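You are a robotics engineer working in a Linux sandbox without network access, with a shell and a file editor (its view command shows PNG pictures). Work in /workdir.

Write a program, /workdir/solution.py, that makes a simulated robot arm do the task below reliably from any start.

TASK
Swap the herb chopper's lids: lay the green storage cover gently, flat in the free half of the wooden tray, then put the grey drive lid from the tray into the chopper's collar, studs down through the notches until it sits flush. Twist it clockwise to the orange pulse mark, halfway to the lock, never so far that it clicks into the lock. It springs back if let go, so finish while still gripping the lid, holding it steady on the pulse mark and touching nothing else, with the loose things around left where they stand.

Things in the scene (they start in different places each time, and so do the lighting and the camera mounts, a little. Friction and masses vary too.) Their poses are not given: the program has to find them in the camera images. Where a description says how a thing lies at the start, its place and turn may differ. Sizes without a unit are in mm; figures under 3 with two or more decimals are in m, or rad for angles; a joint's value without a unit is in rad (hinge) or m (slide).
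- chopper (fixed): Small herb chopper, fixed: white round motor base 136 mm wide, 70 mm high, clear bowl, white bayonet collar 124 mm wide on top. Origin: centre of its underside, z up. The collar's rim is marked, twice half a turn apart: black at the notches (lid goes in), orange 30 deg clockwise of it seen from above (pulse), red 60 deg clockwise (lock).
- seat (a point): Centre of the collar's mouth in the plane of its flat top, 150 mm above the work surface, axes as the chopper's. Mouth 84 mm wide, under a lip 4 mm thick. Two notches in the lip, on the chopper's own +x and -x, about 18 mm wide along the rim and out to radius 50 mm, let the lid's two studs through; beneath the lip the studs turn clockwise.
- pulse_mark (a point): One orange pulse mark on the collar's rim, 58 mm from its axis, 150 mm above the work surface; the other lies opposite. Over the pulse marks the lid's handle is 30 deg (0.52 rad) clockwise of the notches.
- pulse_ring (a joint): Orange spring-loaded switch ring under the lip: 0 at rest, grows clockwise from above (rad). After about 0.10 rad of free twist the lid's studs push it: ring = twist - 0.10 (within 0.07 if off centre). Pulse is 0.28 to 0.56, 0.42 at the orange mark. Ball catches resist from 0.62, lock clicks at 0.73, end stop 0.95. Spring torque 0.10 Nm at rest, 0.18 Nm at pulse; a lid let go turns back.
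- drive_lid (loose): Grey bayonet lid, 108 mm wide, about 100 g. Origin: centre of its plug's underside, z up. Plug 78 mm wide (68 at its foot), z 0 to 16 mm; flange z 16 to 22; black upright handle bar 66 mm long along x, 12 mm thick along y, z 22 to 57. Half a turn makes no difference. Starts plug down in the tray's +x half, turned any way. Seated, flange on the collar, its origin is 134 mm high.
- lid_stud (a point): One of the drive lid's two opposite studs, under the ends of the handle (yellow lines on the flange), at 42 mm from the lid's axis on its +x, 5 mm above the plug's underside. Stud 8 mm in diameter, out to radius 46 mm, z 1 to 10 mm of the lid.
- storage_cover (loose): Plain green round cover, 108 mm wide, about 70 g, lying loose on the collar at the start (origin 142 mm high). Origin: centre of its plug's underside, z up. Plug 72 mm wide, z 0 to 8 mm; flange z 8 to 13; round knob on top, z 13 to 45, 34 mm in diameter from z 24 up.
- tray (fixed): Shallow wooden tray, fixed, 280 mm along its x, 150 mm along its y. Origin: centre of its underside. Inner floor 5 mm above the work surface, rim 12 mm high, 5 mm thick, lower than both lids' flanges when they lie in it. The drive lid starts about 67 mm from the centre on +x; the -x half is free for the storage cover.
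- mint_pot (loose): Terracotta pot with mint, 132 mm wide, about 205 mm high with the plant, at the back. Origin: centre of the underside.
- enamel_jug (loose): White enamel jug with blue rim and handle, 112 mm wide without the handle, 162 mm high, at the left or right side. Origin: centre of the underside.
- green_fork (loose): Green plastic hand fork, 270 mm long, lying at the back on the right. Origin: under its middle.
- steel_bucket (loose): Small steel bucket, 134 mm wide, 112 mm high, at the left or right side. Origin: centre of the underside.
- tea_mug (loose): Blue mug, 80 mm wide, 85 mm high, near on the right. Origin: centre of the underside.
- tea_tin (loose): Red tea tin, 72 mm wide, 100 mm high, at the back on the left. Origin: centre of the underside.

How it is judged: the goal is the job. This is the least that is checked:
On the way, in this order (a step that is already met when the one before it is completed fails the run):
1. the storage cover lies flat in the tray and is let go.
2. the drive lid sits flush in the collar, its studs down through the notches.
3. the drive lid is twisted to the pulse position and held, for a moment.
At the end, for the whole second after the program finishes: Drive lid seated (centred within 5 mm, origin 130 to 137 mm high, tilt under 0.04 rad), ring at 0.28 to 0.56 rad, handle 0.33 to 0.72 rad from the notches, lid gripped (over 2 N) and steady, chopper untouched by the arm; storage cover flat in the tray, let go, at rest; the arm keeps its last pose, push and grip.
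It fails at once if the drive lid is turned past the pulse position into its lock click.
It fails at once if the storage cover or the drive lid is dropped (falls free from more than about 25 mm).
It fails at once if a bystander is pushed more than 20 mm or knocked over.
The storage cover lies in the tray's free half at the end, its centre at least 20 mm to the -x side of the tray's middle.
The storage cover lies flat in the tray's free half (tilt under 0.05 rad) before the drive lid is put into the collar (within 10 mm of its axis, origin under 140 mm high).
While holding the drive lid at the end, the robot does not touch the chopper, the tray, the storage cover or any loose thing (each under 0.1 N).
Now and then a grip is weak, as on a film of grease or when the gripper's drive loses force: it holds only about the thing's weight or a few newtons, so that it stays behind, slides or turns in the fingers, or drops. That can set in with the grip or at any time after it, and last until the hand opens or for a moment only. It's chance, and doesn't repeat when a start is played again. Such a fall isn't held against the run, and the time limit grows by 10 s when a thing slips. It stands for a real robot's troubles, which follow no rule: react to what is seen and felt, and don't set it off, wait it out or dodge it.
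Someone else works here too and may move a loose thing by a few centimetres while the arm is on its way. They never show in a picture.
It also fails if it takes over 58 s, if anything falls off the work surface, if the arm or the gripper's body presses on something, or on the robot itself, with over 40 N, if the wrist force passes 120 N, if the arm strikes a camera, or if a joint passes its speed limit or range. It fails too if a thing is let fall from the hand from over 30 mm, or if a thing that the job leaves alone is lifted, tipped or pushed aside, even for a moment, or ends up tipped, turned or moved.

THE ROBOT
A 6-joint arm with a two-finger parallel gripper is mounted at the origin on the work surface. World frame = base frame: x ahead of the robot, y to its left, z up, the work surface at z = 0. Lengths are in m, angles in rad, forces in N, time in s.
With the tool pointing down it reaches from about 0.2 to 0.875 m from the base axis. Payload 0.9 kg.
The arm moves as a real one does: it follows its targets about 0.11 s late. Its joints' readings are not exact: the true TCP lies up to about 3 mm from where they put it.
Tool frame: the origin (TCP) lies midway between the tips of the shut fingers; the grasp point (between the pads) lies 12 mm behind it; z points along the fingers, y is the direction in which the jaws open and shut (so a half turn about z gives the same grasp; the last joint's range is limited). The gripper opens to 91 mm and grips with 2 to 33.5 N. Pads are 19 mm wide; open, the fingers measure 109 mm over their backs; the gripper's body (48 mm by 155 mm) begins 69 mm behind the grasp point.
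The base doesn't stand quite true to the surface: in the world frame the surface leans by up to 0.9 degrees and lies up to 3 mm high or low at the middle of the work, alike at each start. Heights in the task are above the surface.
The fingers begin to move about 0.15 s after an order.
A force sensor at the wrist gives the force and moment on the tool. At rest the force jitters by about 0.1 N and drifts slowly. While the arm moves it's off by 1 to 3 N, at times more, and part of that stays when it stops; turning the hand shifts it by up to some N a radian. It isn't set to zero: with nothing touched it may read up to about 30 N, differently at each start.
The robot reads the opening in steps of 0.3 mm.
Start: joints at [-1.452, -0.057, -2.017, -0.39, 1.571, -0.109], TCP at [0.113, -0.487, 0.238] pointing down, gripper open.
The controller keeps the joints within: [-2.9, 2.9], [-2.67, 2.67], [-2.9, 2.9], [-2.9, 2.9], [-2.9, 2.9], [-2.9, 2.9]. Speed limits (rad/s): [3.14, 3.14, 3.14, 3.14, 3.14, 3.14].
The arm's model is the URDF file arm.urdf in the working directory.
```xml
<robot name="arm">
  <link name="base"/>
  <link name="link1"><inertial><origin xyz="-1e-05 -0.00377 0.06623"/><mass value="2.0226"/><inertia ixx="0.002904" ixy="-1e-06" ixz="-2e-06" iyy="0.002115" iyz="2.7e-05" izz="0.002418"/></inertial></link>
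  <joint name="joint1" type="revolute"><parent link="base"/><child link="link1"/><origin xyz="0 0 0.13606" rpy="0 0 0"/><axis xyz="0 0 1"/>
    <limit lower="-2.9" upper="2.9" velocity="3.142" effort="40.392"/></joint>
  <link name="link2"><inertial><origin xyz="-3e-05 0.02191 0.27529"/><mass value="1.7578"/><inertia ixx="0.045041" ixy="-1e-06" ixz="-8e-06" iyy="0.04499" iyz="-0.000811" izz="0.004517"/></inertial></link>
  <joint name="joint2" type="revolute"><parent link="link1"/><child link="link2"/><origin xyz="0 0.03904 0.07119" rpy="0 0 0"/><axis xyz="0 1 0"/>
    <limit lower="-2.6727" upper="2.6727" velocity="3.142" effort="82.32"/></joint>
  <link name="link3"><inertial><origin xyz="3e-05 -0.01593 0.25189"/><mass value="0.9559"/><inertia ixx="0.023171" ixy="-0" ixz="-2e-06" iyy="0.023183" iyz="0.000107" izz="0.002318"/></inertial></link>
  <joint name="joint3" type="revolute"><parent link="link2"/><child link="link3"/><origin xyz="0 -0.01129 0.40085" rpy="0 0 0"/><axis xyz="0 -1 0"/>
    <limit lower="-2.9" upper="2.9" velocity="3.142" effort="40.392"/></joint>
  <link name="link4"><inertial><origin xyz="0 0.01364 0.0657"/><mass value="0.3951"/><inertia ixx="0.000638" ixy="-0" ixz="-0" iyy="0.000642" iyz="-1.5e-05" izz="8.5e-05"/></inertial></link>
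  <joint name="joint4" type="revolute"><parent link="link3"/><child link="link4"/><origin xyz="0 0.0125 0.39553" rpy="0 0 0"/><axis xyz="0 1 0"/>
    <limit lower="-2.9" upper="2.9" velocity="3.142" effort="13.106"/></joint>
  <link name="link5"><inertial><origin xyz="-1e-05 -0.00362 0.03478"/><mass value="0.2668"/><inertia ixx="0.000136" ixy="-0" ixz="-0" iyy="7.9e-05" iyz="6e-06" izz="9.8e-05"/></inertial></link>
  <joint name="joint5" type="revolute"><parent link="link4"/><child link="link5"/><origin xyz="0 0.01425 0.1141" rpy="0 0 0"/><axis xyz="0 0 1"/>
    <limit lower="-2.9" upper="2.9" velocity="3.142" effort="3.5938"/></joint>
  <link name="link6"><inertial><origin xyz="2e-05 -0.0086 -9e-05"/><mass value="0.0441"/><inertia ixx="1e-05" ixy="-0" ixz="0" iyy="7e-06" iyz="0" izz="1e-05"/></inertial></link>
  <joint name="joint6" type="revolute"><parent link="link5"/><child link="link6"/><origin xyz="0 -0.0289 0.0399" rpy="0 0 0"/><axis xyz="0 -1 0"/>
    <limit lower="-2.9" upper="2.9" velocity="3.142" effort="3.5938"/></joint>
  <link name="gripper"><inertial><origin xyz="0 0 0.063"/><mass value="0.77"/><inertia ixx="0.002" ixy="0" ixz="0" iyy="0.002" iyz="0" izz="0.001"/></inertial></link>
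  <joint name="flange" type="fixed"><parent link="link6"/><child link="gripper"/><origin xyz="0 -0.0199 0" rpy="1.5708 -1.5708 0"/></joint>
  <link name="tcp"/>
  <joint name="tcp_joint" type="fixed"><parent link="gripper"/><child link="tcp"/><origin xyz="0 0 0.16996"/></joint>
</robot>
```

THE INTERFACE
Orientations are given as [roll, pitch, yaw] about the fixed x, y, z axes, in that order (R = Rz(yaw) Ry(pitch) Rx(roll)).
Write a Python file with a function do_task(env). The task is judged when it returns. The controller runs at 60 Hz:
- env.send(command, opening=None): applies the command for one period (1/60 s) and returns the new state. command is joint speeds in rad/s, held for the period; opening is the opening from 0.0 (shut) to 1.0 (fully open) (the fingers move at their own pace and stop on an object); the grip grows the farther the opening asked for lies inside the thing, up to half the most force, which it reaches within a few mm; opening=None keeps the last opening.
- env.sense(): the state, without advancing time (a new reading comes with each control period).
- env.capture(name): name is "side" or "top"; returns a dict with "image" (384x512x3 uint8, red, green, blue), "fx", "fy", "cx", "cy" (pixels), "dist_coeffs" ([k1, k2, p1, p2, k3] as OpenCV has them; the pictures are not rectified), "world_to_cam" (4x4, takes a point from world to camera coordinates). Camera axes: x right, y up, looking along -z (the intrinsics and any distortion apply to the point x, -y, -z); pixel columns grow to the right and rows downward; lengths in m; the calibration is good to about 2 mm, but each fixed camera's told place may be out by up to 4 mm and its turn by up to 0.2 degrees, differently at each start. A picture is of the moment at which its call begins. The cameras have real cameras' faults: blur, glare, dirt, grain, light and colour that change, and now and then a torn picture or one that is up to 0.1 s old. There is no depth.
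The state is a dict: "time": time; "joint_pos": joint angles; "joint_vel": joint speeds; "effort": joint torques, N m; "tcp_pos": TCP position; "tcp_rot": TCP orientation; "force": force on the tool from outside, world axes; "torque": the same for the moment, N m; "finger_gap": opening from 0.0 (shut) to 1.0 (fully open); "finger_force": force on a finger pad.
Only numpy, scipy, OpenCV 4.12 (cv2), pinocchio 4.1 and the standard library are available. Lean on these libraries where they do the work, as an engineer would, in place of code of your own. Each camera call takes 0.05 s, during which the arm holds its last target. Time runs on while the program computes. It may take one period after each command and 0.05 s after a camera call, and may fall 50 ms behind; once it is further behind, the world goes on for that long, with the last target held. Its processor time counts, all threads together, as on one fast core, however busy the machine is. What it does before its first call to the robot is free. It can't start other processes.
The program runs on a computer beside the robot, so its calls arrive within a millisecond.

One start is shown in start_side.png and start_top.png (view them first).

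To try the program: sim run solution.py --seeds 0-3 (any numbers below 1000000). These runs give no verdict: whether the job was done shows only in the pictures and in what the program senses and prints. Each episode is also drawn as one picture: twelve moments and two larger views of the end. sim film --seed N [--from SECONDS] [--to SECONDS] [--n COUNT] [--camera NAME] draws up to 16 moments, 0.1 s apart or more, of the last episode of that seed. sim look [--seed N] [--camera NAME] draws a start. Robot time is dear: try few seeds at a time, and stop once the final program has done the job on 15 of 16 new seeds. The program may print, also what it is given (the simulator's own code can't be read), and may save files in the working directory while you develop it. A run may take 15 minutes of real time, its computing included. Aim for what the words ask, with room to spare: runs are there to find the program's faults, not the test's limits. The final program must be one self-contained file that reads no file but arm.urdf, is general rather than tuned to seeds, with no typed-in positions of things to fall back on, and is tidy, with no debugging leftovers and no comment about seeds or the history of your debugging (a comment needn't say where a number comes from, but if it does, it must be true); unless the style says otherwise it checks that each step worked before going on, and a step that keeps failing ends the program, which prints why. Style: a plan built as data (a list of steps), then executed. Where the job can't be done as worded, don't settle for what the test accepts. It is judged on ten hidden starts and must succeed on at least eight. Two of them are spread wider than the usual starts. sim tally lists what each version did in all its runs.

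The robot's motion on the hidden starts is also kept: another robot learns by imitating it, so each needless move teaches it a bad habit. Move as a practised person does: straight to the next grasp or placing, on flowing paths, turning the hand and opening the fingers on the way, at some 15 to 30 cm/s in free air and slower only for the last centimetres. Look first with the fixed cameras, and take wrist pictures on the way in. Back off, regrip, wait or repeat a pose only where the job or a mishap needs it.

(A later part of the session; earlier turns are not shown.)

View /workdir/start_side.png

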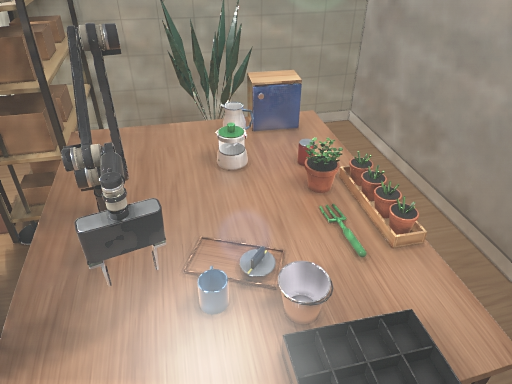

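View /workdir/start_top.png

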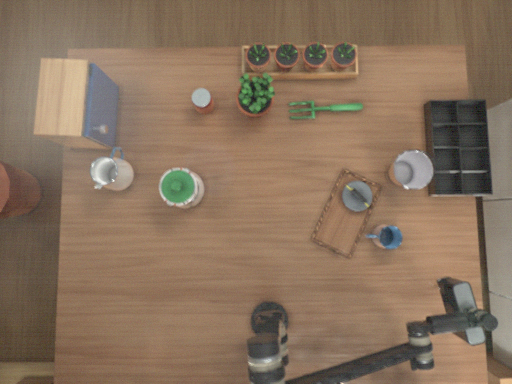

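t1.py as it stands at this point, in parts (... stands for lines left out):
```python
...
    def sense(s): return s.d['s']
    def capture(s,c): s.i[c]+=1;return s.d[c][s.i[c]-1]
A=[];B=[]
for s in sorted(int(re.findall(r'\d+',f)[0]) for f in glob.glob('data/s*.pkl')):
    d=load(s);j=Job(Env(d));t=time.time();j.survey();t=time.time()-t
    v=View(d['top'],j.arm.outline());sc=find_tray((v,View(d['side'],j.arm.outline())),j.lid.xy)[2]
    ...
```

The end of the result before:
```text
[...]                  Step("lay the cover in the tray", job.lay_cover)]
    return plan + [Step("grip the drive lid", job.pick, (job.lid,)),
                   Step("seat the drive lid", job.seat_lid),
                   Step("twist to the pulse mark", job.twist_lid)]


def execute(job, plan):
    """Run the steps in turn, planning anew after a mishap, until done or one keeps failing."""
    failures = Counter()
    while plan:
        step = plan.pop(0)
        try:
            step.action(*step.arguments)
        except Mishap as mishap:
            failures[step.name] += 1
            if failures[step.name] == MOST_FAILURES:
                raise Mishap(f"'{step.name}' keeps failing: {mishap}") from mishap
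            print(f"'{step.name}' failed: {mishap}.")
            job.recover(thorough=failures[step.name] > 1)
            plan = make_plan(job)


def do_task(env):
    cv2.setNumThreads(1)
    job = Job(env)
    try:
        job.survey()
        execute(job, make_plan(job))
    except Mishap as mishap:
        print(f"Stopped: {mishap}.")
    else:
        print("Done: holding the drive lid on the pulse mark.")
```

```bash
cd /workdir; cat > t2.py <<'E'
from u import *
from solution import *
cv2.setNumThreads(1)
c=dict(load(3)['top'][0]);R=[];I=[]
for s in range(140):
    if s<24: v=View(load(s)['top'],([],[]))
    else: c['image']=cv2.resize(cv2.imread(f'looks/look_{s-23}.png')[...,::-1],(512,384));v=View([c],([],[]))
    cov=find_discs(v,.155,GREEN)[0][1]
    lid=max(find_discs(v,.027,GREY),key=lambda d:d[0]+4*min(find_handle(v,d[1],.027)[1]-.05,0))[1]
    xy=grid((.72,0),(.2,.3),.003);g=cv2.GaussianBlur(log_colours(v.sample(xy,.17)[0])@GREEN,(0,0),1.2)
    m=((g-np.median(g)>.12)&(length(xy-cov)>.07)).astype('u1');m=cv2.morphologyEx(m,cv2.MORPH_CLOSE,np.ones((5,5)))
    b=cv2.GaussianBlur(m.astype('f4'),(0,0),11);mint=xy.reshape(-1,2)[b.argmax()]
    P=xy[(m>0)&(length(xy-mint)<.085)];seg=np.linspace(lid,cov,60);D=length(P[:,None]-seg).min(0) if len(P) else np.ones(2)
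    big=[p for sc,p in find_discs(v,.12,GREY,10) if sc>.5 and abs(p[1])>.33 and p[0]>.42 and length(p-cov)>.1 and length(p-lid)>.08]
    dj=min([length(p-lid) for p in big]+[1])
    R.append((s,D.min(),D.argmin()/59,dj));I.append(v.image[40:260,110:440])
R=np.array(R);a=R[R[:,1].argsort()[:8]];b=R[R[:,3].argsort()[:4]];np.set_printoptions(suppress=True);print(a.round(3),b.round(3))
sheet([cv2.resize(I[int(s)],None,fx=1.4,fy=1.4) for s in [*a[:4,0],*b[:,0]]],4,'pics/a.png')
E
python3 t2.py
```

View /workdir/pics/a.png

```text
[[139.      0.061   0.458   0.404]
 [ 32.      0.061   0.407   0.279]
 [ 61.      0.069   0.492   0.406]
 [ 82.      0.08    0.407   0.464]
 [118.      0.09    0.      0.35 ]
 [133.      0.091   0.678   0.243]
 [105.      0.093   0.237   0.439]
 [136.      0.094   0.102   0.34 ]] [[102.      0.152   0.441   0.158]
 [135.      0.221   0.373   0.162]
 [ 21.      0.159   0.593   0.163]
 [101.      0.231   0.525   0.168]]
```

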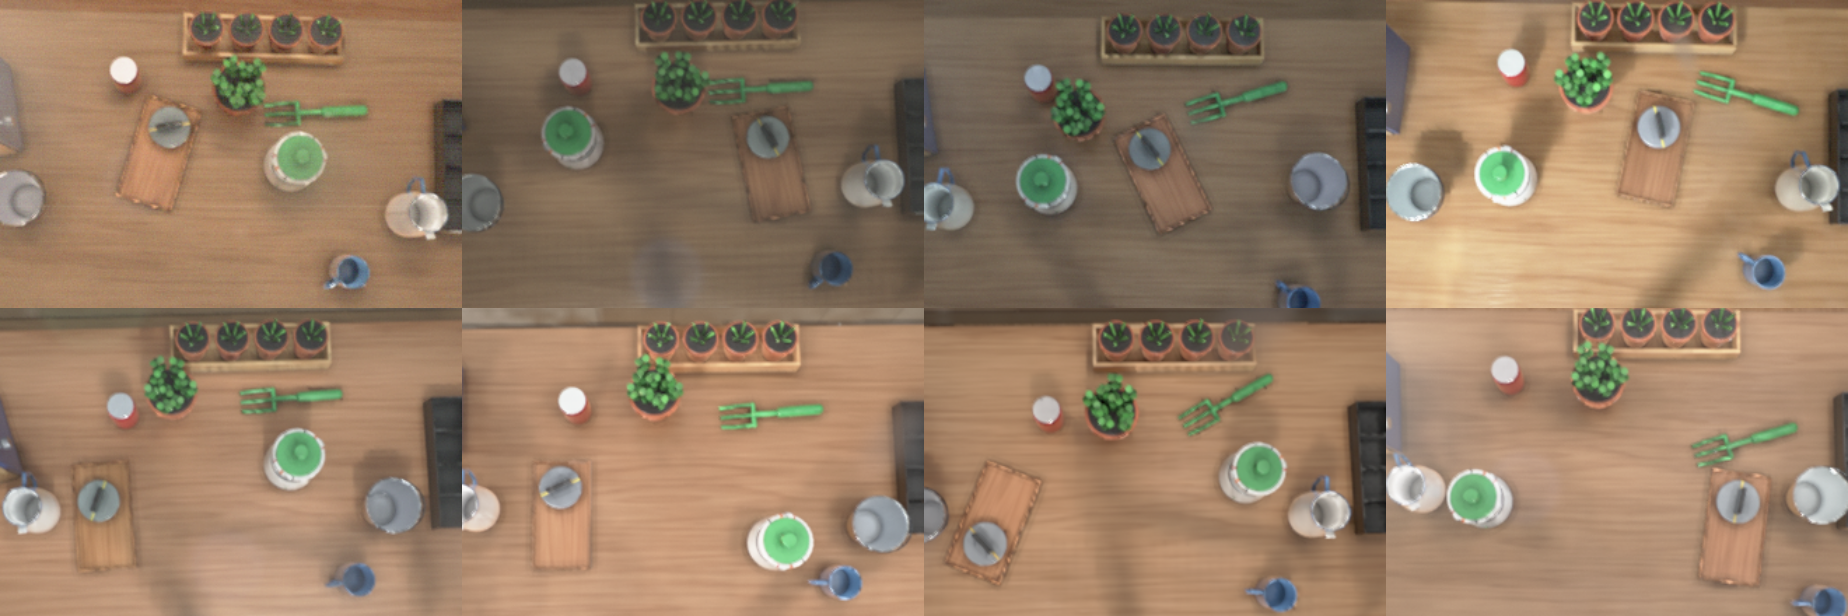

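```bash
cd /workdir; python3 - <<'E'
from ed import *
e=Ed()
e.r('JAW_SPAN, FIRM_GRIP = 0.091, 12.0','JAW_SPAN, FIRM_GRIP = 0.091, 14.0')
e.r('TIP_CLEARANCE = 0.008','TIP_CLEARANCE = 0.010')
e.r('LID_SPACING = 2 * FLANGE_RADIUS + 0.008\n','LID_SPACING = 2 * FLANGE_RADIUS + 0.008  # between the two lids\' centres in the tray\nMINT_BERTH = FLANGE_RADIUS + 0.100  # between a carried lid\'s centre and the mint\'s\n')
e.r('[-1, 0.3, 0.7]','[-0.6, -0.4, 1]')
e.r('def timed(','''def bowed(path, obstacle, berth):
    """The path, bent sideways just enough to pass an obstacle."""
    chord = path[-1, :2] - path[0, :2]
    normal = unit(bearing(chord) + np.pi / 2)
    away = np.r_[normal * np.sign(normal @ (path[0, :2] - obstacle)), 0, 0]
    bow = np.sin(np.pi * length(path[:, :2] - path[0, :2]) / (length(chord) + 1e-9))
    berth = min(berth, length(path[[0, -1], :2] - obstacle).min() - 0.005)
    for depth in np.linspace(0, 0.08, 9):
        bent = path + depth * np.outer(bow, away)
        if length(bent[:, :2] - obstacle).min() > berth:
            break
    return bent


def timed(''')
e.between('    def press(self','    def outline','''    def yielding(self, slack):
        """One period's sideways move with the force on the hand, beyond `slack`."""
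        side = self.force[:2]
        return unit(bearing(side)) * np.clip(0.005 * (length(side) - slack), 0, 0.015) * DT

    def press(self, push, speed, slide):
        """One period of sinking, or of pushing down once in contact, and sliding sideways."""
        load = self.force[2]
        if load < 0.5 * push:
            sink = speed * min(1 - load / push, 1)
        else:
            sink = np.clip(0.002 * (push - load), -0.02, 0.02)
        self.step(self.pose + np.r_[slide, -sink * DT, 0])

    def ease_off(self):
        """On touching down, take back the target's lead over the lagging arm."""
        self.step(with_height(self.pose, max(self.pose[2], self.height - 0.001)))

''')
e.r('''    """The turn of the drive lid's handle and how plainly it shows."""''','''    """The turn of the drive lid's handle, from the dark bar and its yellow lines."""''')
e.r('''    k = np.argmax(lines + 0.3 * bar)
    return DEGREES[k], min(lines[k], bar[k])
''','''    return DEGREES[np.argmax(lines + 0.3 * bar)]


def match_handle(view, near, z, reach):
    """The best match to the drive lid's bar and lines near a place, as (correlation, centre)."""
    step, n = 0.003, 17
    xy = grid(near, (reach + n * step,) * 2, step)
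    colours = cv2.GaussianBlur(log_colours(view.sample(xy, z)[0]), (0, 0), 0.7)
    patch = grid(0, (n * step,) * 2, step)
    flange = np.float32(length(patch) < FLANGE_RADIUS - 0.005)
    lean = (near - view.eye[:2]) * 0.02 / (view.eye[2] - z)  # the upright bar's parallax
    best = -1.0
    for turn in DEGREES[:180:10]:
        along, across = np.moveaxis(np.abs(patch @ rot2(turn)), -1, 0)
        lines = (along > 0.034) & (across < 0.004)
        bar = np.all(np.abs((patch - lean) @ rot2(turn)) < (0.033, 0.008), axis=-1)
        match = sum(cv2.matchTemplate(colours @ tint, cv2.GaussianBlur(np.float32(shape), (0, 0), 1),
                                      cv2.TM_CCOEFF_NORMED, mask=flange)
                    for tint, shape in ((YELLOW, lines), (DARK, bar)))
        best = np.maximum(best, np.nan_to_num(match / 2, posinf=0, neginf=0))
    return best.max(), xy[n:-n, n:-n].reshape(-1, 2)[best.argmax()]


def find_mint(view, cover):
    """The middle of the thickest green apart from the cover, which lies at the point given."""
    step, z = 0.008, 0.17
    xy = grid(REACH_CENTRE, REACH_HALF, step)
    green = cv2.blur(log_colours(view.sample(xy, z)[0]) @ GREEN, (2, 2))
    cover = view.eye + (cover - view.eye) * (z - view.eye[2]) / (cover[2] - view.eye[2])
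    green = (green - np.median(green)) * (length(xy - cover[:2]) > FLANGE_RADIUS + 0.015)
    return xy.reshape(-1, 2)[cv2.GaussianBlur(green, (0, 0), 0.04 / step).argmax()]
''')
e.r('''    contrast: float = 0.0
''','''    contrast: float = 0.0
    fallen: bool = False  # if so it may lie higher than z

    @property
    def face(self):
        """The height of the flange's top above the work surface."""
        return self.z + self.flange
''')
e.r('xy, self.z + self.flange, self.tint)','xy, self.face, self.tint)')
e.between('class Job:','# ---------------------------------------------------------------- the plan','''class Job:
    """What is known of the scene, and the actions that the plan is made of."""

    def __init__(self, env):
        self.env = env
        self.arm = Arm(env)
        self.cover = Lid("storage cover", GREEN, 0.013, 0.034, 0.142)
        self.lid = Lid("drive lid", GREY, 0.022, 0.012, 0.134)
        self.collar = self.notches = self.tray = self.tray_turn = self.mint = None
        self.collar_offset, self.tray_offset = np.zeros(2), np.zeros(2)  # hand minus camera
        self.held = None
        self.cover_laid = False

    # ---- looking

    def look(self, pictures=1, camera="top"):
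        return View([self.env.capture(camera) for _ in range(pictures)], self.arm.outline())

    def survey(self):
        """Find everything before the arm moves, with more pictures if they are poor."""
        cover, lid = self.cover, self.lid
        for pictures in (3, 6, 10):
            top, side = self.look(2 * pictures), self.look(pictures, "side")
            if not (self.find_cover(top, [cover.in_collar]) and self.find_lid(top, [])):
                continue
            self.tray, self.tray_turn, score = find_tray((top, side), lid.xy)
            if score > 0.2:
                break
        else:
            raise Mishap("the cover, the drive lid and the tray are not all to be seen")
        self.collar = cover.xy
        self.notches = nearest_half_turn(find_notches(top, cover.xy, False), bearing(cover.xy))
        self.mint = find_mint(top, np.r_[cover.xy, cover.face])

    def find_cover(self, view, heights):
        """Search for the cover at these heights. True if it is found."""
        cover = self.cover
        found = [(score, xy, z) for z in heights
                 for score, xy in find_discs(view, z + cover.flange, GREEN)
                 if self.collar is None or self.at_collar(xy) == (z == cover.in_collar)]
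        return self.accept(cover, view, found, 0.7)

    def find_lid(self, view, supports):
        """Search for the drive lid on the table and on (xy, z) supports. True if it is found."""
        lid = self.lid
        places = [(xy, TRAY_FLOOR, 0.006) for _, xy in find_discs(view, TRAY_FLOOR + lid.flange, GREY)]
        places += [(xy, z, COLLAR_RADIUS) for xy, z in supports]
        found = [(*match_handle(view, xy, z + lid.flange, reach), z) for xy, z, reach in places]
        return self.accept(lid, view, found, 0.5)

    def accept(self, thing, view, found, least):
        """Take the best of some (score, xy, z) sightings; of two alike, the higher up."""
        found = [sighting for sighting in found if sighting[0] > least]
        if found:
            _, thing.xy, thing.z = max(found, key=lambda sighting: sighting[0] + 0.4 * sighting[2])
            if thing is self.lid and thing.z > TRAY_FLOOR:  # its edge shows only against wood
                thing.turn = find_handle(view, thing.xy, thing.face)
            else:
                self.measure(thing, view)
        return bool(found)

    def measure(self, thing, view):
        """Refine a thing's place, and the drive lid's turn if enough of it is in sight."""
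        thing.xy = fit_circle(view, thing.xy, thing.face, FLANGE_RADIUS, thing.tint)
        contrast = rim_contrast(view, thing.xy, thing.face, thing.tint)
        if len(contrast) > 30:
            thing.contrast = max(np.median(contrast), 0.05)
            if thing is self.lid:
                thing.turn = find_handle(view, thing.xy, thing.face)

    def measure_collar(self, view):
        """Average what the bare collar shows with what the covered one showed."""
        mouth = fit_circle(view, self.collar, COLLAR_TOP - 0.003, MOUTH_RADIUS, DARK)
        self.collar = (self.collar + mouth) / 2 if length(mouth - self.collar) < 0.004 else mouth
        notches = nearest_half_turn(find_notches(view, self.collar, True), self.notches)
        self.notches = (self.notches + notches) / 2 if abs(notches - self.notches) < 0.1 else notches

    def follow(self, thing, view):
        """Keep track of a thing that someone may have moved. True if it has moved."""
        if thing.evidence(view) > ABSENT:
            return False
        self.arm.brake()
        view = self.look(3)
        if thing.evidence(view) > ABSENT:
            return True
        places = grid(thing.xy, (0.056, 0.056), 0.007).reshape(-1, 2)
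        xy = max(places, key=lambda place: thing.evidence(view, place))
        if thing.evidence(view, xy) < 4 * PRESENT:
            raise Mishap(f"the {thing.name} is no longer where it was")
        thing.xy = xy
        self.measure(thing, view)
        print(f"The {thing.name} has moved; following it.")
        return True

    # ---- places

    def at_collar(self, xy):
        return length(xy - self.collar) < COLLAR_RADIUS

    def on_tray(self, xy):
        """A place in the tray's own axes."""
        return (xy - self.tray) @ rot2(self.tray_turn)

    def in_tray(self, xy, margin=0.0):
        return np.all(np.abs(self.on_tray(xy)) < TRAY_HALF - margin)

    def in_free_half(self, xy):
        """Whether a cover here has its plug on the floor of the tray's -x half."""
        return self.in_tray(xy, 0.043) and self.on_tray(xy)[0] < -0.030

    def lids_apart(self):
        return length(self.cover.xy - self.lid.xy) > 2 * FLANGE_RADIUS

    def cover_spot(self):
        """The place nearest the middle of the tray's -x half that is clear of the drive lid."""
        spots = grid(-HALF_MIDDLE, (0.018, 0.018), 0.002).reshape(-1, 2)
        room = length(spots - self.on_tray(self.lid.xy)) - LID_SPACING
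        if room.max() < 0:
            return None
        cost = length(spots + HALF_MIDDLE) - 2 * np.minimum(room, 0.004) + (room < 0)
        return self.tray + rot2(self.tray_turn) @ spots[cost.argmin()]

    def lid_yaw(self):
        """The way to grip the handle that takes the least turning, within the wrist's range."""
        def cost(yaw):
            strain = max(abs(yaw - bearing(self.lid.xy)) - 2.5, 0)
            return abs(yaw - self.notches) + 0.3 * abs(yaw - self.arm.pose[3]) + 100 * strain

        return min(nearest_half_turn(self.lid.turn, 0) + np.pi * np.arange(-1, 2), key=cost)

    def hand_pose(self, thing, xy, z):
        """The pose in which the hand holds a thing whose origin the camera sees at xy, z."""
        if self.at_collar(xy) and thing in (self.cover, self.held):
            yaw = self.notches
        elif thing is self.cover and length(xy - self.collar) < 0.155:
            yaw = bearing(xy - self.collar)  # the hand's narrow side to the chopper
            yaw = nearest_half_turn(yaw, bearing(xy))
        else:
            yaw = self.lid_yaw()
        offset = self.collar_offset if self.at_collar(xy) else self.tray_offset
        return np.r_[xy + offset, z + thing.flange + TIP_CLEARANCE, yaw]

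    # ---- moving

    def check_hold(self):
        if self.held and self.arm.gap < 0.6 * self.held.width:
            thing, self.held = self.held, None
            raise Mishap(f"the {thing.name} slipped out of the fingers")

    def over_its_place(self):
        """Whether the held thing is still above where it was gripped."""
        return length(self.arm.pose[:2] - self.held.xy) < 0.020

    def travel(self, path, end_speed=0.0, watch=None, watch_from=0.0):
        """Follow a path. False if it is left early because the thing watched has moved."""
        arm = self.arm
        arm.tare()
        for pose in timed(path, end_speed=end_speed):
            arm.step(pose)
            self.check_hold()
            if self.held and arm.grip < FIRM_GRIP and self.over_its_place() and arm.velocity[2] > 0:
                raise Mishap(f"the grip on the {self.held.name} is weak")
            if length(arm.force) > 14:
                arm.step(np.r_[arm.state["tcp_pos"], arm.pose[3]])
                arm.wait(0.1)
                raise Mishap("the hand ran into something")
            if watch and length((pose - path[-1])[:3]) < watch_from:
                if self.follow(watch, self.look()):
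                    return False
                watch = None
        arm.tare()
        return True

    def carry(self, xy, z, watch=None):
        """Bring the held thing low over a place, still sinking. False as for travel."""
        arm = self.arm
        goal = self.hand_pose(self.held, xy, z)
        over_collar = goal[2] - z + COLLAR_TOP
        within_tray = self.in_tray(xy) and self.in_tray(arm.pose[:2], -0.06)
        top = goal[2] + 0.028 if within_tray else over_collar + 0.032
        if self.held is self.cover and self.held.z <= TRAY_FLOOR and self.in_tray(xy):
            top = goal[2] + HANDLE_TOP + 0.010
        entry = over_collar + 0.006 if self.at_collar(xy) else goal[2] + 0.016
        path = arch(arm.pose, with_height(goal, entry), top, 0.018, 0.006)
        return self.travel(bowed(path, self.mint, MINT_BERTH), 0.8 * NEAR_SPEED, watch, 0.035)

    def lower(self, z, push=3.0, settle=0.05):
        """Sink, yielding sideways, until the held thing rests. Returns how far above z that is."""
        arm = self.arm
        expected = z + self.held.flange + TIP_CLEARANCE
        heights, touched = deque(maxlen=round(settle / DT) + 1), False
        for _ in range(round(5 / DT)):
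            above = arm.pose[2] - expected
            arm.press(push, np.clip(2.0 * above, TOUCH_SPEED, 2 * NEAR_SPEED), arm.yielding(1.3))
            self.check_hold()
            if arm.force[2] > 0.6 * push:
                heights.append(arm.height)
                if not touched:
                    touched = True
                    arm.ease_off()
            else:
                heights.clear()
            if len(heights) == heights.maxlen and heights[0] - heights[-1] < 0.0003:
                return arm.height - expected
            if above < -0.025:
                break
        raise Mishap(f"the {self.held.name} does not come to rest")

    def put(self, xy, z):
        """Carry the held thing to a place, set it down and let go of it."""
        thing = self.held
        self.carry(xy, z)
        self.lower(z)
        self.open_hand(thing)
        thing.xy, thing.z = xy, z

    def close_hand(self, thing):
        arm = self.arm
        arm.set_gap(0.0)
        arm.wait(0.9, until=lambda: arm.grip > 1 and arm.gap < thing.width + 0.001)
        arm.wait(0.07)
        if abs(arm.gap - thing.width) > 0.003:
            raise Mishap(f"the fingers missed the {thing.name}")
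        self.held = thing

    def open_hand(self, thing):
        self.held = None
        self.arm.set_gap(thing.width + JAW_PLAY)
        self.arm.wait(0.8, until=lambda: self.arm.gap > thing.width + 0.014)

    def feel_for_notches(self):
        """Slide the studs over the lip in a widening spiral. True once they drop."""
        arm = self.arm
        start = arm.height
        angles = 5 * np.pi * np.sqrt(np.linspace(0, 1, 220))
        for slide in np.diff(unit(angles) * (0.009 * angles / angles[-1])[:, None], axis=0):
            arm.press(4.0, TOUCH_SPEED, slide + arm.yielding(4.0))
            self.check_hold()
            if arm.height < start - 0.0025:
                return True
            if length(arm.force[:2]) > 10:
                break
        return False

    def turn_lid(self, yaw, check):
        """Turn the seated lid, letting the collar centre it."""
        arm = self.arm
        start = arm.pose[3]
        for t in np.linspace(0, 1, round(1.45 * np.sqrt(abs(yaw - start)) / DT) + 2):
            lift = 0.002 * max(arm.force[2] - 12, 0) * DT
            arm.step(np.r_[arm.pose[:3] + np.r_[arm.yielding(2.5), lift],
                           start + (yaw - start) * t * t * (3 - 2 * t)])
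            check()

    def check_twist(self):
        """A handle that lags behind the hand wedges the jaws open."""
        self.check_hold()
        if self.arm.grip < FIRM_GRIP or self.arm.gap > self.lid.width + 0.0012:
            raise Mishap("the drive lid is not held firmly")

    # ---- the plan's actions

    def pick(self, thing):
        """Reach over the knob or handle and grip it."""
        arm = self.arm
        arm.set_gap(thing.width + JAW_PLAY)
        watch = thing if thing is self.cover or thing.z <= TRAY_FLOOR else None
        hover, speed = (0.035, 0.5 * NEAR_SPEED) if thing.fallen else (0.018, NEAR_SPEED)
        for _ in range(3):
            goal = self.hand_pose(thing, thing.xy, thing.z)
            distance = length((goal - arm.pose)[:2])
            if distance < 0.012 and arm.pose[2] < goal[2] + hover + 0.010:
                arm.tare()
                break
            nearby = distance < 0.06 or self.in_tray(arm.pose[:2]) and self.in_tray(thing.xy)
            top = thing.z + HANDLE_TOP + 0.022 if nearby else TRAVEL_HEIGHT
            entry = with_height(goal, goal[2] + hover)
            path = arch(arm.pose, entry, top if distance > 0.012 else 0.0, 0.028, 0.012)
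            if self.travel(path, speed, watch, 0.060):
                break
        else:
            raise Mishap(f"the {thing.name} keeps moving")
        descent = timed(np.array([arm.pose, goal]), length(arm.velocity[:3]), top_speed=speed)
        for pose in [*descent, *[goal] * 4]:
            arm.step(pose)
            if arm.force[2] > 4:  # the fingertips meet the flange: the thing lies higher
                arm.ease_off()
                thing.z = arm.height - thing.flange - TIP_CLEARANCE / 2
                arm.shift(with_height(goal, thing.face + TIP_CLEARANCE))
                break
        self.close_hand(thing)
        if thing is self.cover:
            self.measure(thing, self.look(3))
            if self.at_collar(thing.xy):
                self.collar_offset = self.tray_offset = arm.pose[:2] - thing.xy
        elif watch and not thing.fallen and thing.evidence(self.look(2)) < ABSENT:
            raise Mishap("the drive lid is gripped off its middle")
        thing.fallen = False

    def make_room(self):
        """Move the drive lid to the middle of its own half of the tray."""
        self.put(self.tray + rot2(self.tray_turn) @ HALF_MIDDLE, TRAY_FLOOR)
        if self.lid.evidence(self.look()) < ABSENT:
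            raise Mishap("the drive lid is not where it was put")

    def lay_cover(self):
        """Lay the cover in the free half; meanwhile see the bare collar and the drive lid."""
        arm, cover = self.arm, self.cover
        for _ in range(4):
            spot = self.cover_spot()
            if spot is None:
                self.put(self.collar, cover.in_collar)
                raise Mishap("the drive lid leaves no room for the cover")
            if not self.carry(spot, TRAY_FLOOR, watch=self.lid):
                continue
            too_high = self.lower(TRAY_FLOOR)
            cover.xy, cover.z = arm.pose[:2] - self.tray_offset, TRAY_FLOOR
            if too_high < 0.003:
                break
            view = self.look(2)
            self.measure(cover, view)
            self.tray_offset = arm.pose[:2] - cover.xy
            self.follow(self.lid, view)
            if self.in_free_half(cover.xy) and self.lids_apart():
                break  # nothing is under it: it only hangs low in the fingers
        else:
            raise Mishap("the cover does not get down to the tray's floor")
        arm.set_gap(cover.width + JAW_PLAY)
        arm.wait(DT)
        view = self.look(5)
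        self.measure(cover, view)
        self.open_hand(cover)
        if cover.evidence(view) < ABSENT or not self.in_free_half(cover.xy):
            raise Mishap("the cover is not in the tray's free half")
        self.cover_laid = True
        self.tray_offset = arm.pose[:2] - cover.xy
        self.measure_collar(view)
        self.mint = find_mint(view, np.r_[cover.xy, cover.face])
        if not self.follow(self.lid, view):
            self.measure(self.lid, view)

    def seat_lid(self):
        """Lower the studs through the notches until the flange is on the collar."""
        arm, lid = self.arm, self.lid
        in_notches = abs(arm.pose[3] - self.notches) < 0.15 and lid.z < lid.in_collar + 0.003
        if length(lid.xy - self.collar) < 0.012 and in_notches:
            arm.tare()
        else:
            self.carry(self.collar, lid.in_collar)
        lid.xy, lid.z, lid.turn = self.collar, lid.in_collar, self.notches
        too_high = self.lower(lid.z, 5.0, 0.15)
        if too_high > 0.010 and self.feel_for_notches():
            too_high = self.lower(lid.z, 5.0, 0.15)
        if too_high > 0.004:
            raise Mishap(f"the hand stops {too_high * 1000:.0f} mm too high")
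        if too_high < -0.004:
            raise Mishap("the fingers slide down the handle")

    def twist_lid(self):
        """Twist clockwise to the pulse mark and hold it there against the spring."""
        arm = self.arm
        seated, mark = arm.height, self.notches - PULSE_TWIST
        self.turn_lid(mark, self.check_twist)
        for _ in range(round(0.5 / DT)):
            arm.step(arm.pose)
            self.check_twist()
        if abs(np.sin(arm.state["tcp_rot"][2] - mark)) > 0.05 or arm.height > seated + 0.002:
            raise Mishap("the drive lid does not turn to the mark")

    # ---- after a mishap

    def recover(self, thorough):
        """Free the hand, and see where the lids are now."""
        arm, thing = self.arm, self.held
        close_by = thing and self.over_its_place()
        arm.brake()
        in_collar = thing is self.lid and self.at_collar(thing.xy)
        with suppress(Mishap):  # if it slips meanwhile, the pictures show where it went
            if close_by and arm.pose[2] > thing.face + TIP_CLEARANCE + 0.002 and arm.force[2] < 2:
                back = self.hand_pose(thing, thing.xy, thing.z)
                arm.shift(np.r_[back[:2], min(arm.pose[2], back[2] + 0.040), arm.pose[3]])
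                self.lower(thing.z)
            elif in_collar:
                self.turn_lid(self.notches, self.check_hold)
            elif thing and not close_by:
                self.put(thing.xy, thing.z)
        if self.held and arm.height > thing.face + 0.035 and arm.force[2] < 1.5:
            raise Mishap(f"the {thing.name} cannot be set down")
        self.open_hand(thing or self.cover)
        if not thorough:
            if in_collar:
                return
            view = self.look(2)
            nearer, other = sorted((self.cover, self.lid), key=lambda t: length(t.xy - arm.pose[:2]))
            least = ABSENT if thing else PRESENT
            if nearer.evidence(view) > least and other.evidence(view) > ABSENT:
                self.measure(nearer, view)
                return
        self.stand_back()

    def stand_back(self):
        """Draw the hand out of the top camera's way and search for both lids."""
        arm, cover, lid = self.arm, self.cover, self.lid
        before = {thing: thing.xy for thing in (cover, lid)}
        radius, direction = length(arm.pose[:2]), bearing(arm.pose)
        for back, aside in ((0.17, 0.0), (0.30, -0.6 * np.sign(direction))):
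            xy = unit(direction + aside) * max(radius - back, 0.24)
            goal = np.r_[xy, TRAVEL_HEIGHT, arm.pose[3] + aside]
            self.travel(arch(arm.pose, goal, TRAVEL_HEIGHT, 0.06, 0.0))
            view = self.look(4)
            if (self.find_cover(view, [TRAY_FLOOR, cover.in_collar])
                    and self.find_lid(view, [(self.collar, lid.in_collar), (cover.xy, cover.face)])):
                break
        else:
            raise Mishap("a lid is out of sight or upside down")
        for thing in (cover, lid):
            thing.fallen |= length(thing.xy - before[thing]) > 0.008
            if thing.z == TRAY_FLOOR and not self.in_tray(thing.xy):
                thing.z = 0.0
        self.cover_laid = self.in_free_half(cover.xy) and (self.cover_laid or self.lids_apart())


''')
e.r('    top: float        # height of the knob or handle\n','')
e.r('PULSE_TWIST = np.pi / 6\n','PULSE_TWIST = np.pi / 6\nHANDLE_TOP = 0.057\n')
e.r('TIP_CLEARANCE = 0.010','JAW_PLAY = 0.036  # how much wider than a thing the jaws open\nTIP_CLEARANCE = 0.010')
e.r('end_speed=0.0):\n    """One','end_speed=0.0, top_speed=FREE_SPEED):\n    """One')
e.r('np.minimum(FREE_SPEED, NEAR','np.minimum(top_speed, NEAR')
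e.r('job.cover_laid()','job.cover_laid')
e.r('''    def brake(self):
        for velocity in np.linspace(self.velocity, np.zeros(4), 9):''','''    def brake(self):
        periods = 2 + round(length(self.velocity[:3]) / (2 * ACCELERATION * DT))
        for velocity in np.linspace(self.velocity, np.zeros(4), periods)[1:]:''')
e.save()
E
cat > t3.py <<'E'
from u import *;import time,glob,re
from solution import *
cv2.setNumThreads(1)
class Env:
    def __init__(s,d): s.d=d;s.i={'top':0,'side':0}
    def sense(s): return s.d['s']
    def capture(s,c): s.i[c]+=1;return s.d[c][s.i[c]-1]
A=[]
for s in sorted(int(re.findall(r'\d+',f)[0]) for f in glob.glob('data/s*.pkl')):
    d=load(s);j=Job(Env(d));t=time.time();j.survey();t=time.time()-t
    v=View(d['top'][:4],j.arm.outline());v1=View(d['top'][-1:],j.arm.outline())
    m=sorted([match_handle(v,p,.027,.006)[0] for _,p in find_discs(v,.027,GREY)])[::-1]
    print(s,round(t,2),(j.on_tray(j.lid.xy)*1000).round(),round(j.lid.turn,2),np.round(m[:2],2),round(match_handle(v,j.collar,.156,.062)[0],2),np.round([x[0] for x in find_discs(v,.155,GREEN)[:2]]+[x[0] for x in find_discs(v,.018,GREEN)[:2]],2),j.mint.round(2),round(j.lid.evidence(v1),1))
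L,V=pickle.load(open('runs/r200.pkl','rb'))
for x in V:
    if x[0]=='recover' and x[3][2]>.22:
        v=View.__new__(View);v.__dict__=dict(x[2],image=x[2]['image'].astype('f4'));print(match_handle(v,x[5],.156,.062),x[5])
E
python3 t3.py
```

```text
0 0.39 [76.  8.] 1.31 [0.79 0.41] 0.4 [0.97 0.76 0.95 0.88] [0.78 0.08] 17.6
1 0.36 [54. 14.] 2.53 [0.71 0.45] 0.34 [0.98 0.78 0.94 0.88] [0.77 0.05] 21.5
2 0.38 [ 34. -10.] 2.57 [0.84 0.47] 0.32 [0.98 0.69 0.94 0.6 ] [0.77 0.02] 18.8
3 0.37 [60. -2.] 2.6 [0.89 0.41] 0.32 [0.98 0.79 0.94 0.9 ] [0.76 0.04] 22.0
4 0.38 [70. 10.] 2.6 [0.93 0.42] 0.28 [0.98 0.75 0.94 0.9 ] [0.79 0.04] 22.2
5 0.37 [70.  2.] 2.5 [0.89 0.48] 0.37 [0.97 0.78 0.95 0.86] [0.76 0.07] 21.6
6 0.38 [24. -2.] 0.54 [0.92 0.44] 0.33 [0.98 0.76 0.93 0.65] [0.78 0.05] 22.4
7 0.38 [68. -4.] 2.72 [0.85 0.44] 0.31 [0.98 0.86 0.94 0.93] [0.76 0.09] 21.6
8 0.38 [62. -4.] 2.06 [0.86 0.44] 0.36 [0.98 0.78 0.93 0.83] [0.84 0.21] 21.3
9 0.39 [38.  0.] 1.73 [0.86 0.47] 0.37 [0.94 0.76 0.95 0.63] [0.76 0.03] 21.5
10 0.37 [44.  2.] 0.23 [0.9  0.42] 0.25 [0.97 0.78 0.95 0.83] [0.76 0.06] 21.9
11 0.38 [66. -6.] 0.12 [0.79 0.36] 0.29 [0.98 0.72 0.95 0.85] [0.76 0.06] 12.9
12 0.39 [72. -6.] 1.59 [0.88 0.5 ] 0.39 [0.98 0.8  0.95 0.71] [0.79 0.06] 21.7
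13 0.38 [74. -4.] 1.4 [0.86 0.46] 0.29 [0.98 0.71 0.94 0.78] [0.79 0.05] 21.0
14 0.39 [40.  8.] 2.93 [0.89 0.46] 0.3 [0.98 0.87 0.95 0.94] [0.79 0.09] 20.9
15 0.4 [-12.  14.] 2.98 [0.86 0.47] 0.31 [0.98 0.8  0.95 0.9 ] [0.77 0.03] 21.4
16 0.4 [44.  0.] 0.54 [0.79 0.49] 0.4 [0.97 0.77 0.95 0.75] [0.75 0.06] 21.3
17 0.39 [62. -8.] 0.17 [0.89 0.41] 0.35 [0.98 0.84 0.94 0.92] [0.77 0.05] 21.7
18 0.39 [  4. -10.] 0.16 [0.81 0.45] 0.3 [0.92 0.74 0.96 0.61] [0.79 0.08] 22.6
19 0.39 [48. 10.] 2.95 [0.93 0.42] 0.33 [0.97 0.86 0.96 0.94] [0.77 0.06] 21.7
20 0.38 [66.  2.] 3.04 [0.88 0.43] 0.29 [0.98 0.78 0.93 0.9 ] [0.76 0.04] 21.6
21 0.39 [-60.  -2.] 0.73 [0.9  0.45] 0.3 [0.98 0.77 0.94 0.91] [0.75 0.06] 22.1
22 0.39 [64. -2.] 0.28 [0.82 0.44] 0.3 [0.98 0.87 0.96 0.94] [0.78 0.06] 22.3
23 0.38 [44.  4.] 2.58 [0.88 0.3 ] 0.3 [0.97 0.73 0.94 0.84] [0.77 0.08] 21.3
31 0.37 [68.  6.] 0.28 [0.82 0.45] 0.3 [0.97 0.74 0.94 0.64] [0.76 0.02] 15.8
44 0.38 [40.  2.] 3.12 [0.85 0.41] 0.33 [0.98 0.81 0.93 0.87] [0.79 0.05] 21.2
59 0.39 [40. -6.] 0.21 [0.83 0.38] 0.3 [0.98 0.84 0.9  0.88] [0.79 0.02] 21.0
65 0.38 [24. -2.] 0.24 [0.75 0.42] 0.31 [0.97 0.73 0.94 0.61] [0.77 0.1 ] 18.8
78 0.37 [70.  6.] 0.47 [0.86 0.44] 0.35 [0.96 0.72 0.96 0.85] [0.74 0.06] 21.8
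87 0.37 [50.  2.] 1.66 [0.68 0.41] 0.31 [0.98 0.62 0.92 0.59] [0.76 0.02] 15.5
101 0.36 [64.  6.] 2.91 [0.9  0.46] 0.3 [0.98 0.82 0.94 0.92] [0.79 0.03] 21.5
112 0.36 [12.  8.] 0.93 [0.84 0.37] 0.29 [0.98 0.85 0.9  0.88] [0.76 0.11] 20.0
115 0.36 [62. -2.] 2.91 [0.74 0.33] 0.3 [0.97 0.67 0.87 0.67] [0.77 0.04] 14.7
116 0.36 [34.  0.] 0.87 [0.77 0.46] 0.31 [0.98 0.78 0.91 0.79] [0.79 0.06] 21.9
120 0.37 [70. -6.] 2.55 [0.82 0.44] 0.32 [0.98 0.73 0.93 0.61] [0.77 0.04] 21.4
134 0.39 [62.  2.] 1.92 [0.75 0.41] 0.44 [0.97 0.68 0.93 0.57] [ 0.79 -0.01] 13.9
(np.float32(0.8204278), array([ 0.62140482, -0.09068652])) [ 0.61540482 -0.08768652]
(np.float32(0.8781351), array([ 0.62140482, -0.09068652])) [ 0.61540482 -0.08768652]
(np.float32(0.8783681), array([ 0.62140482, -0.09068652])) [ 0.61540482 -0.08768652]
```

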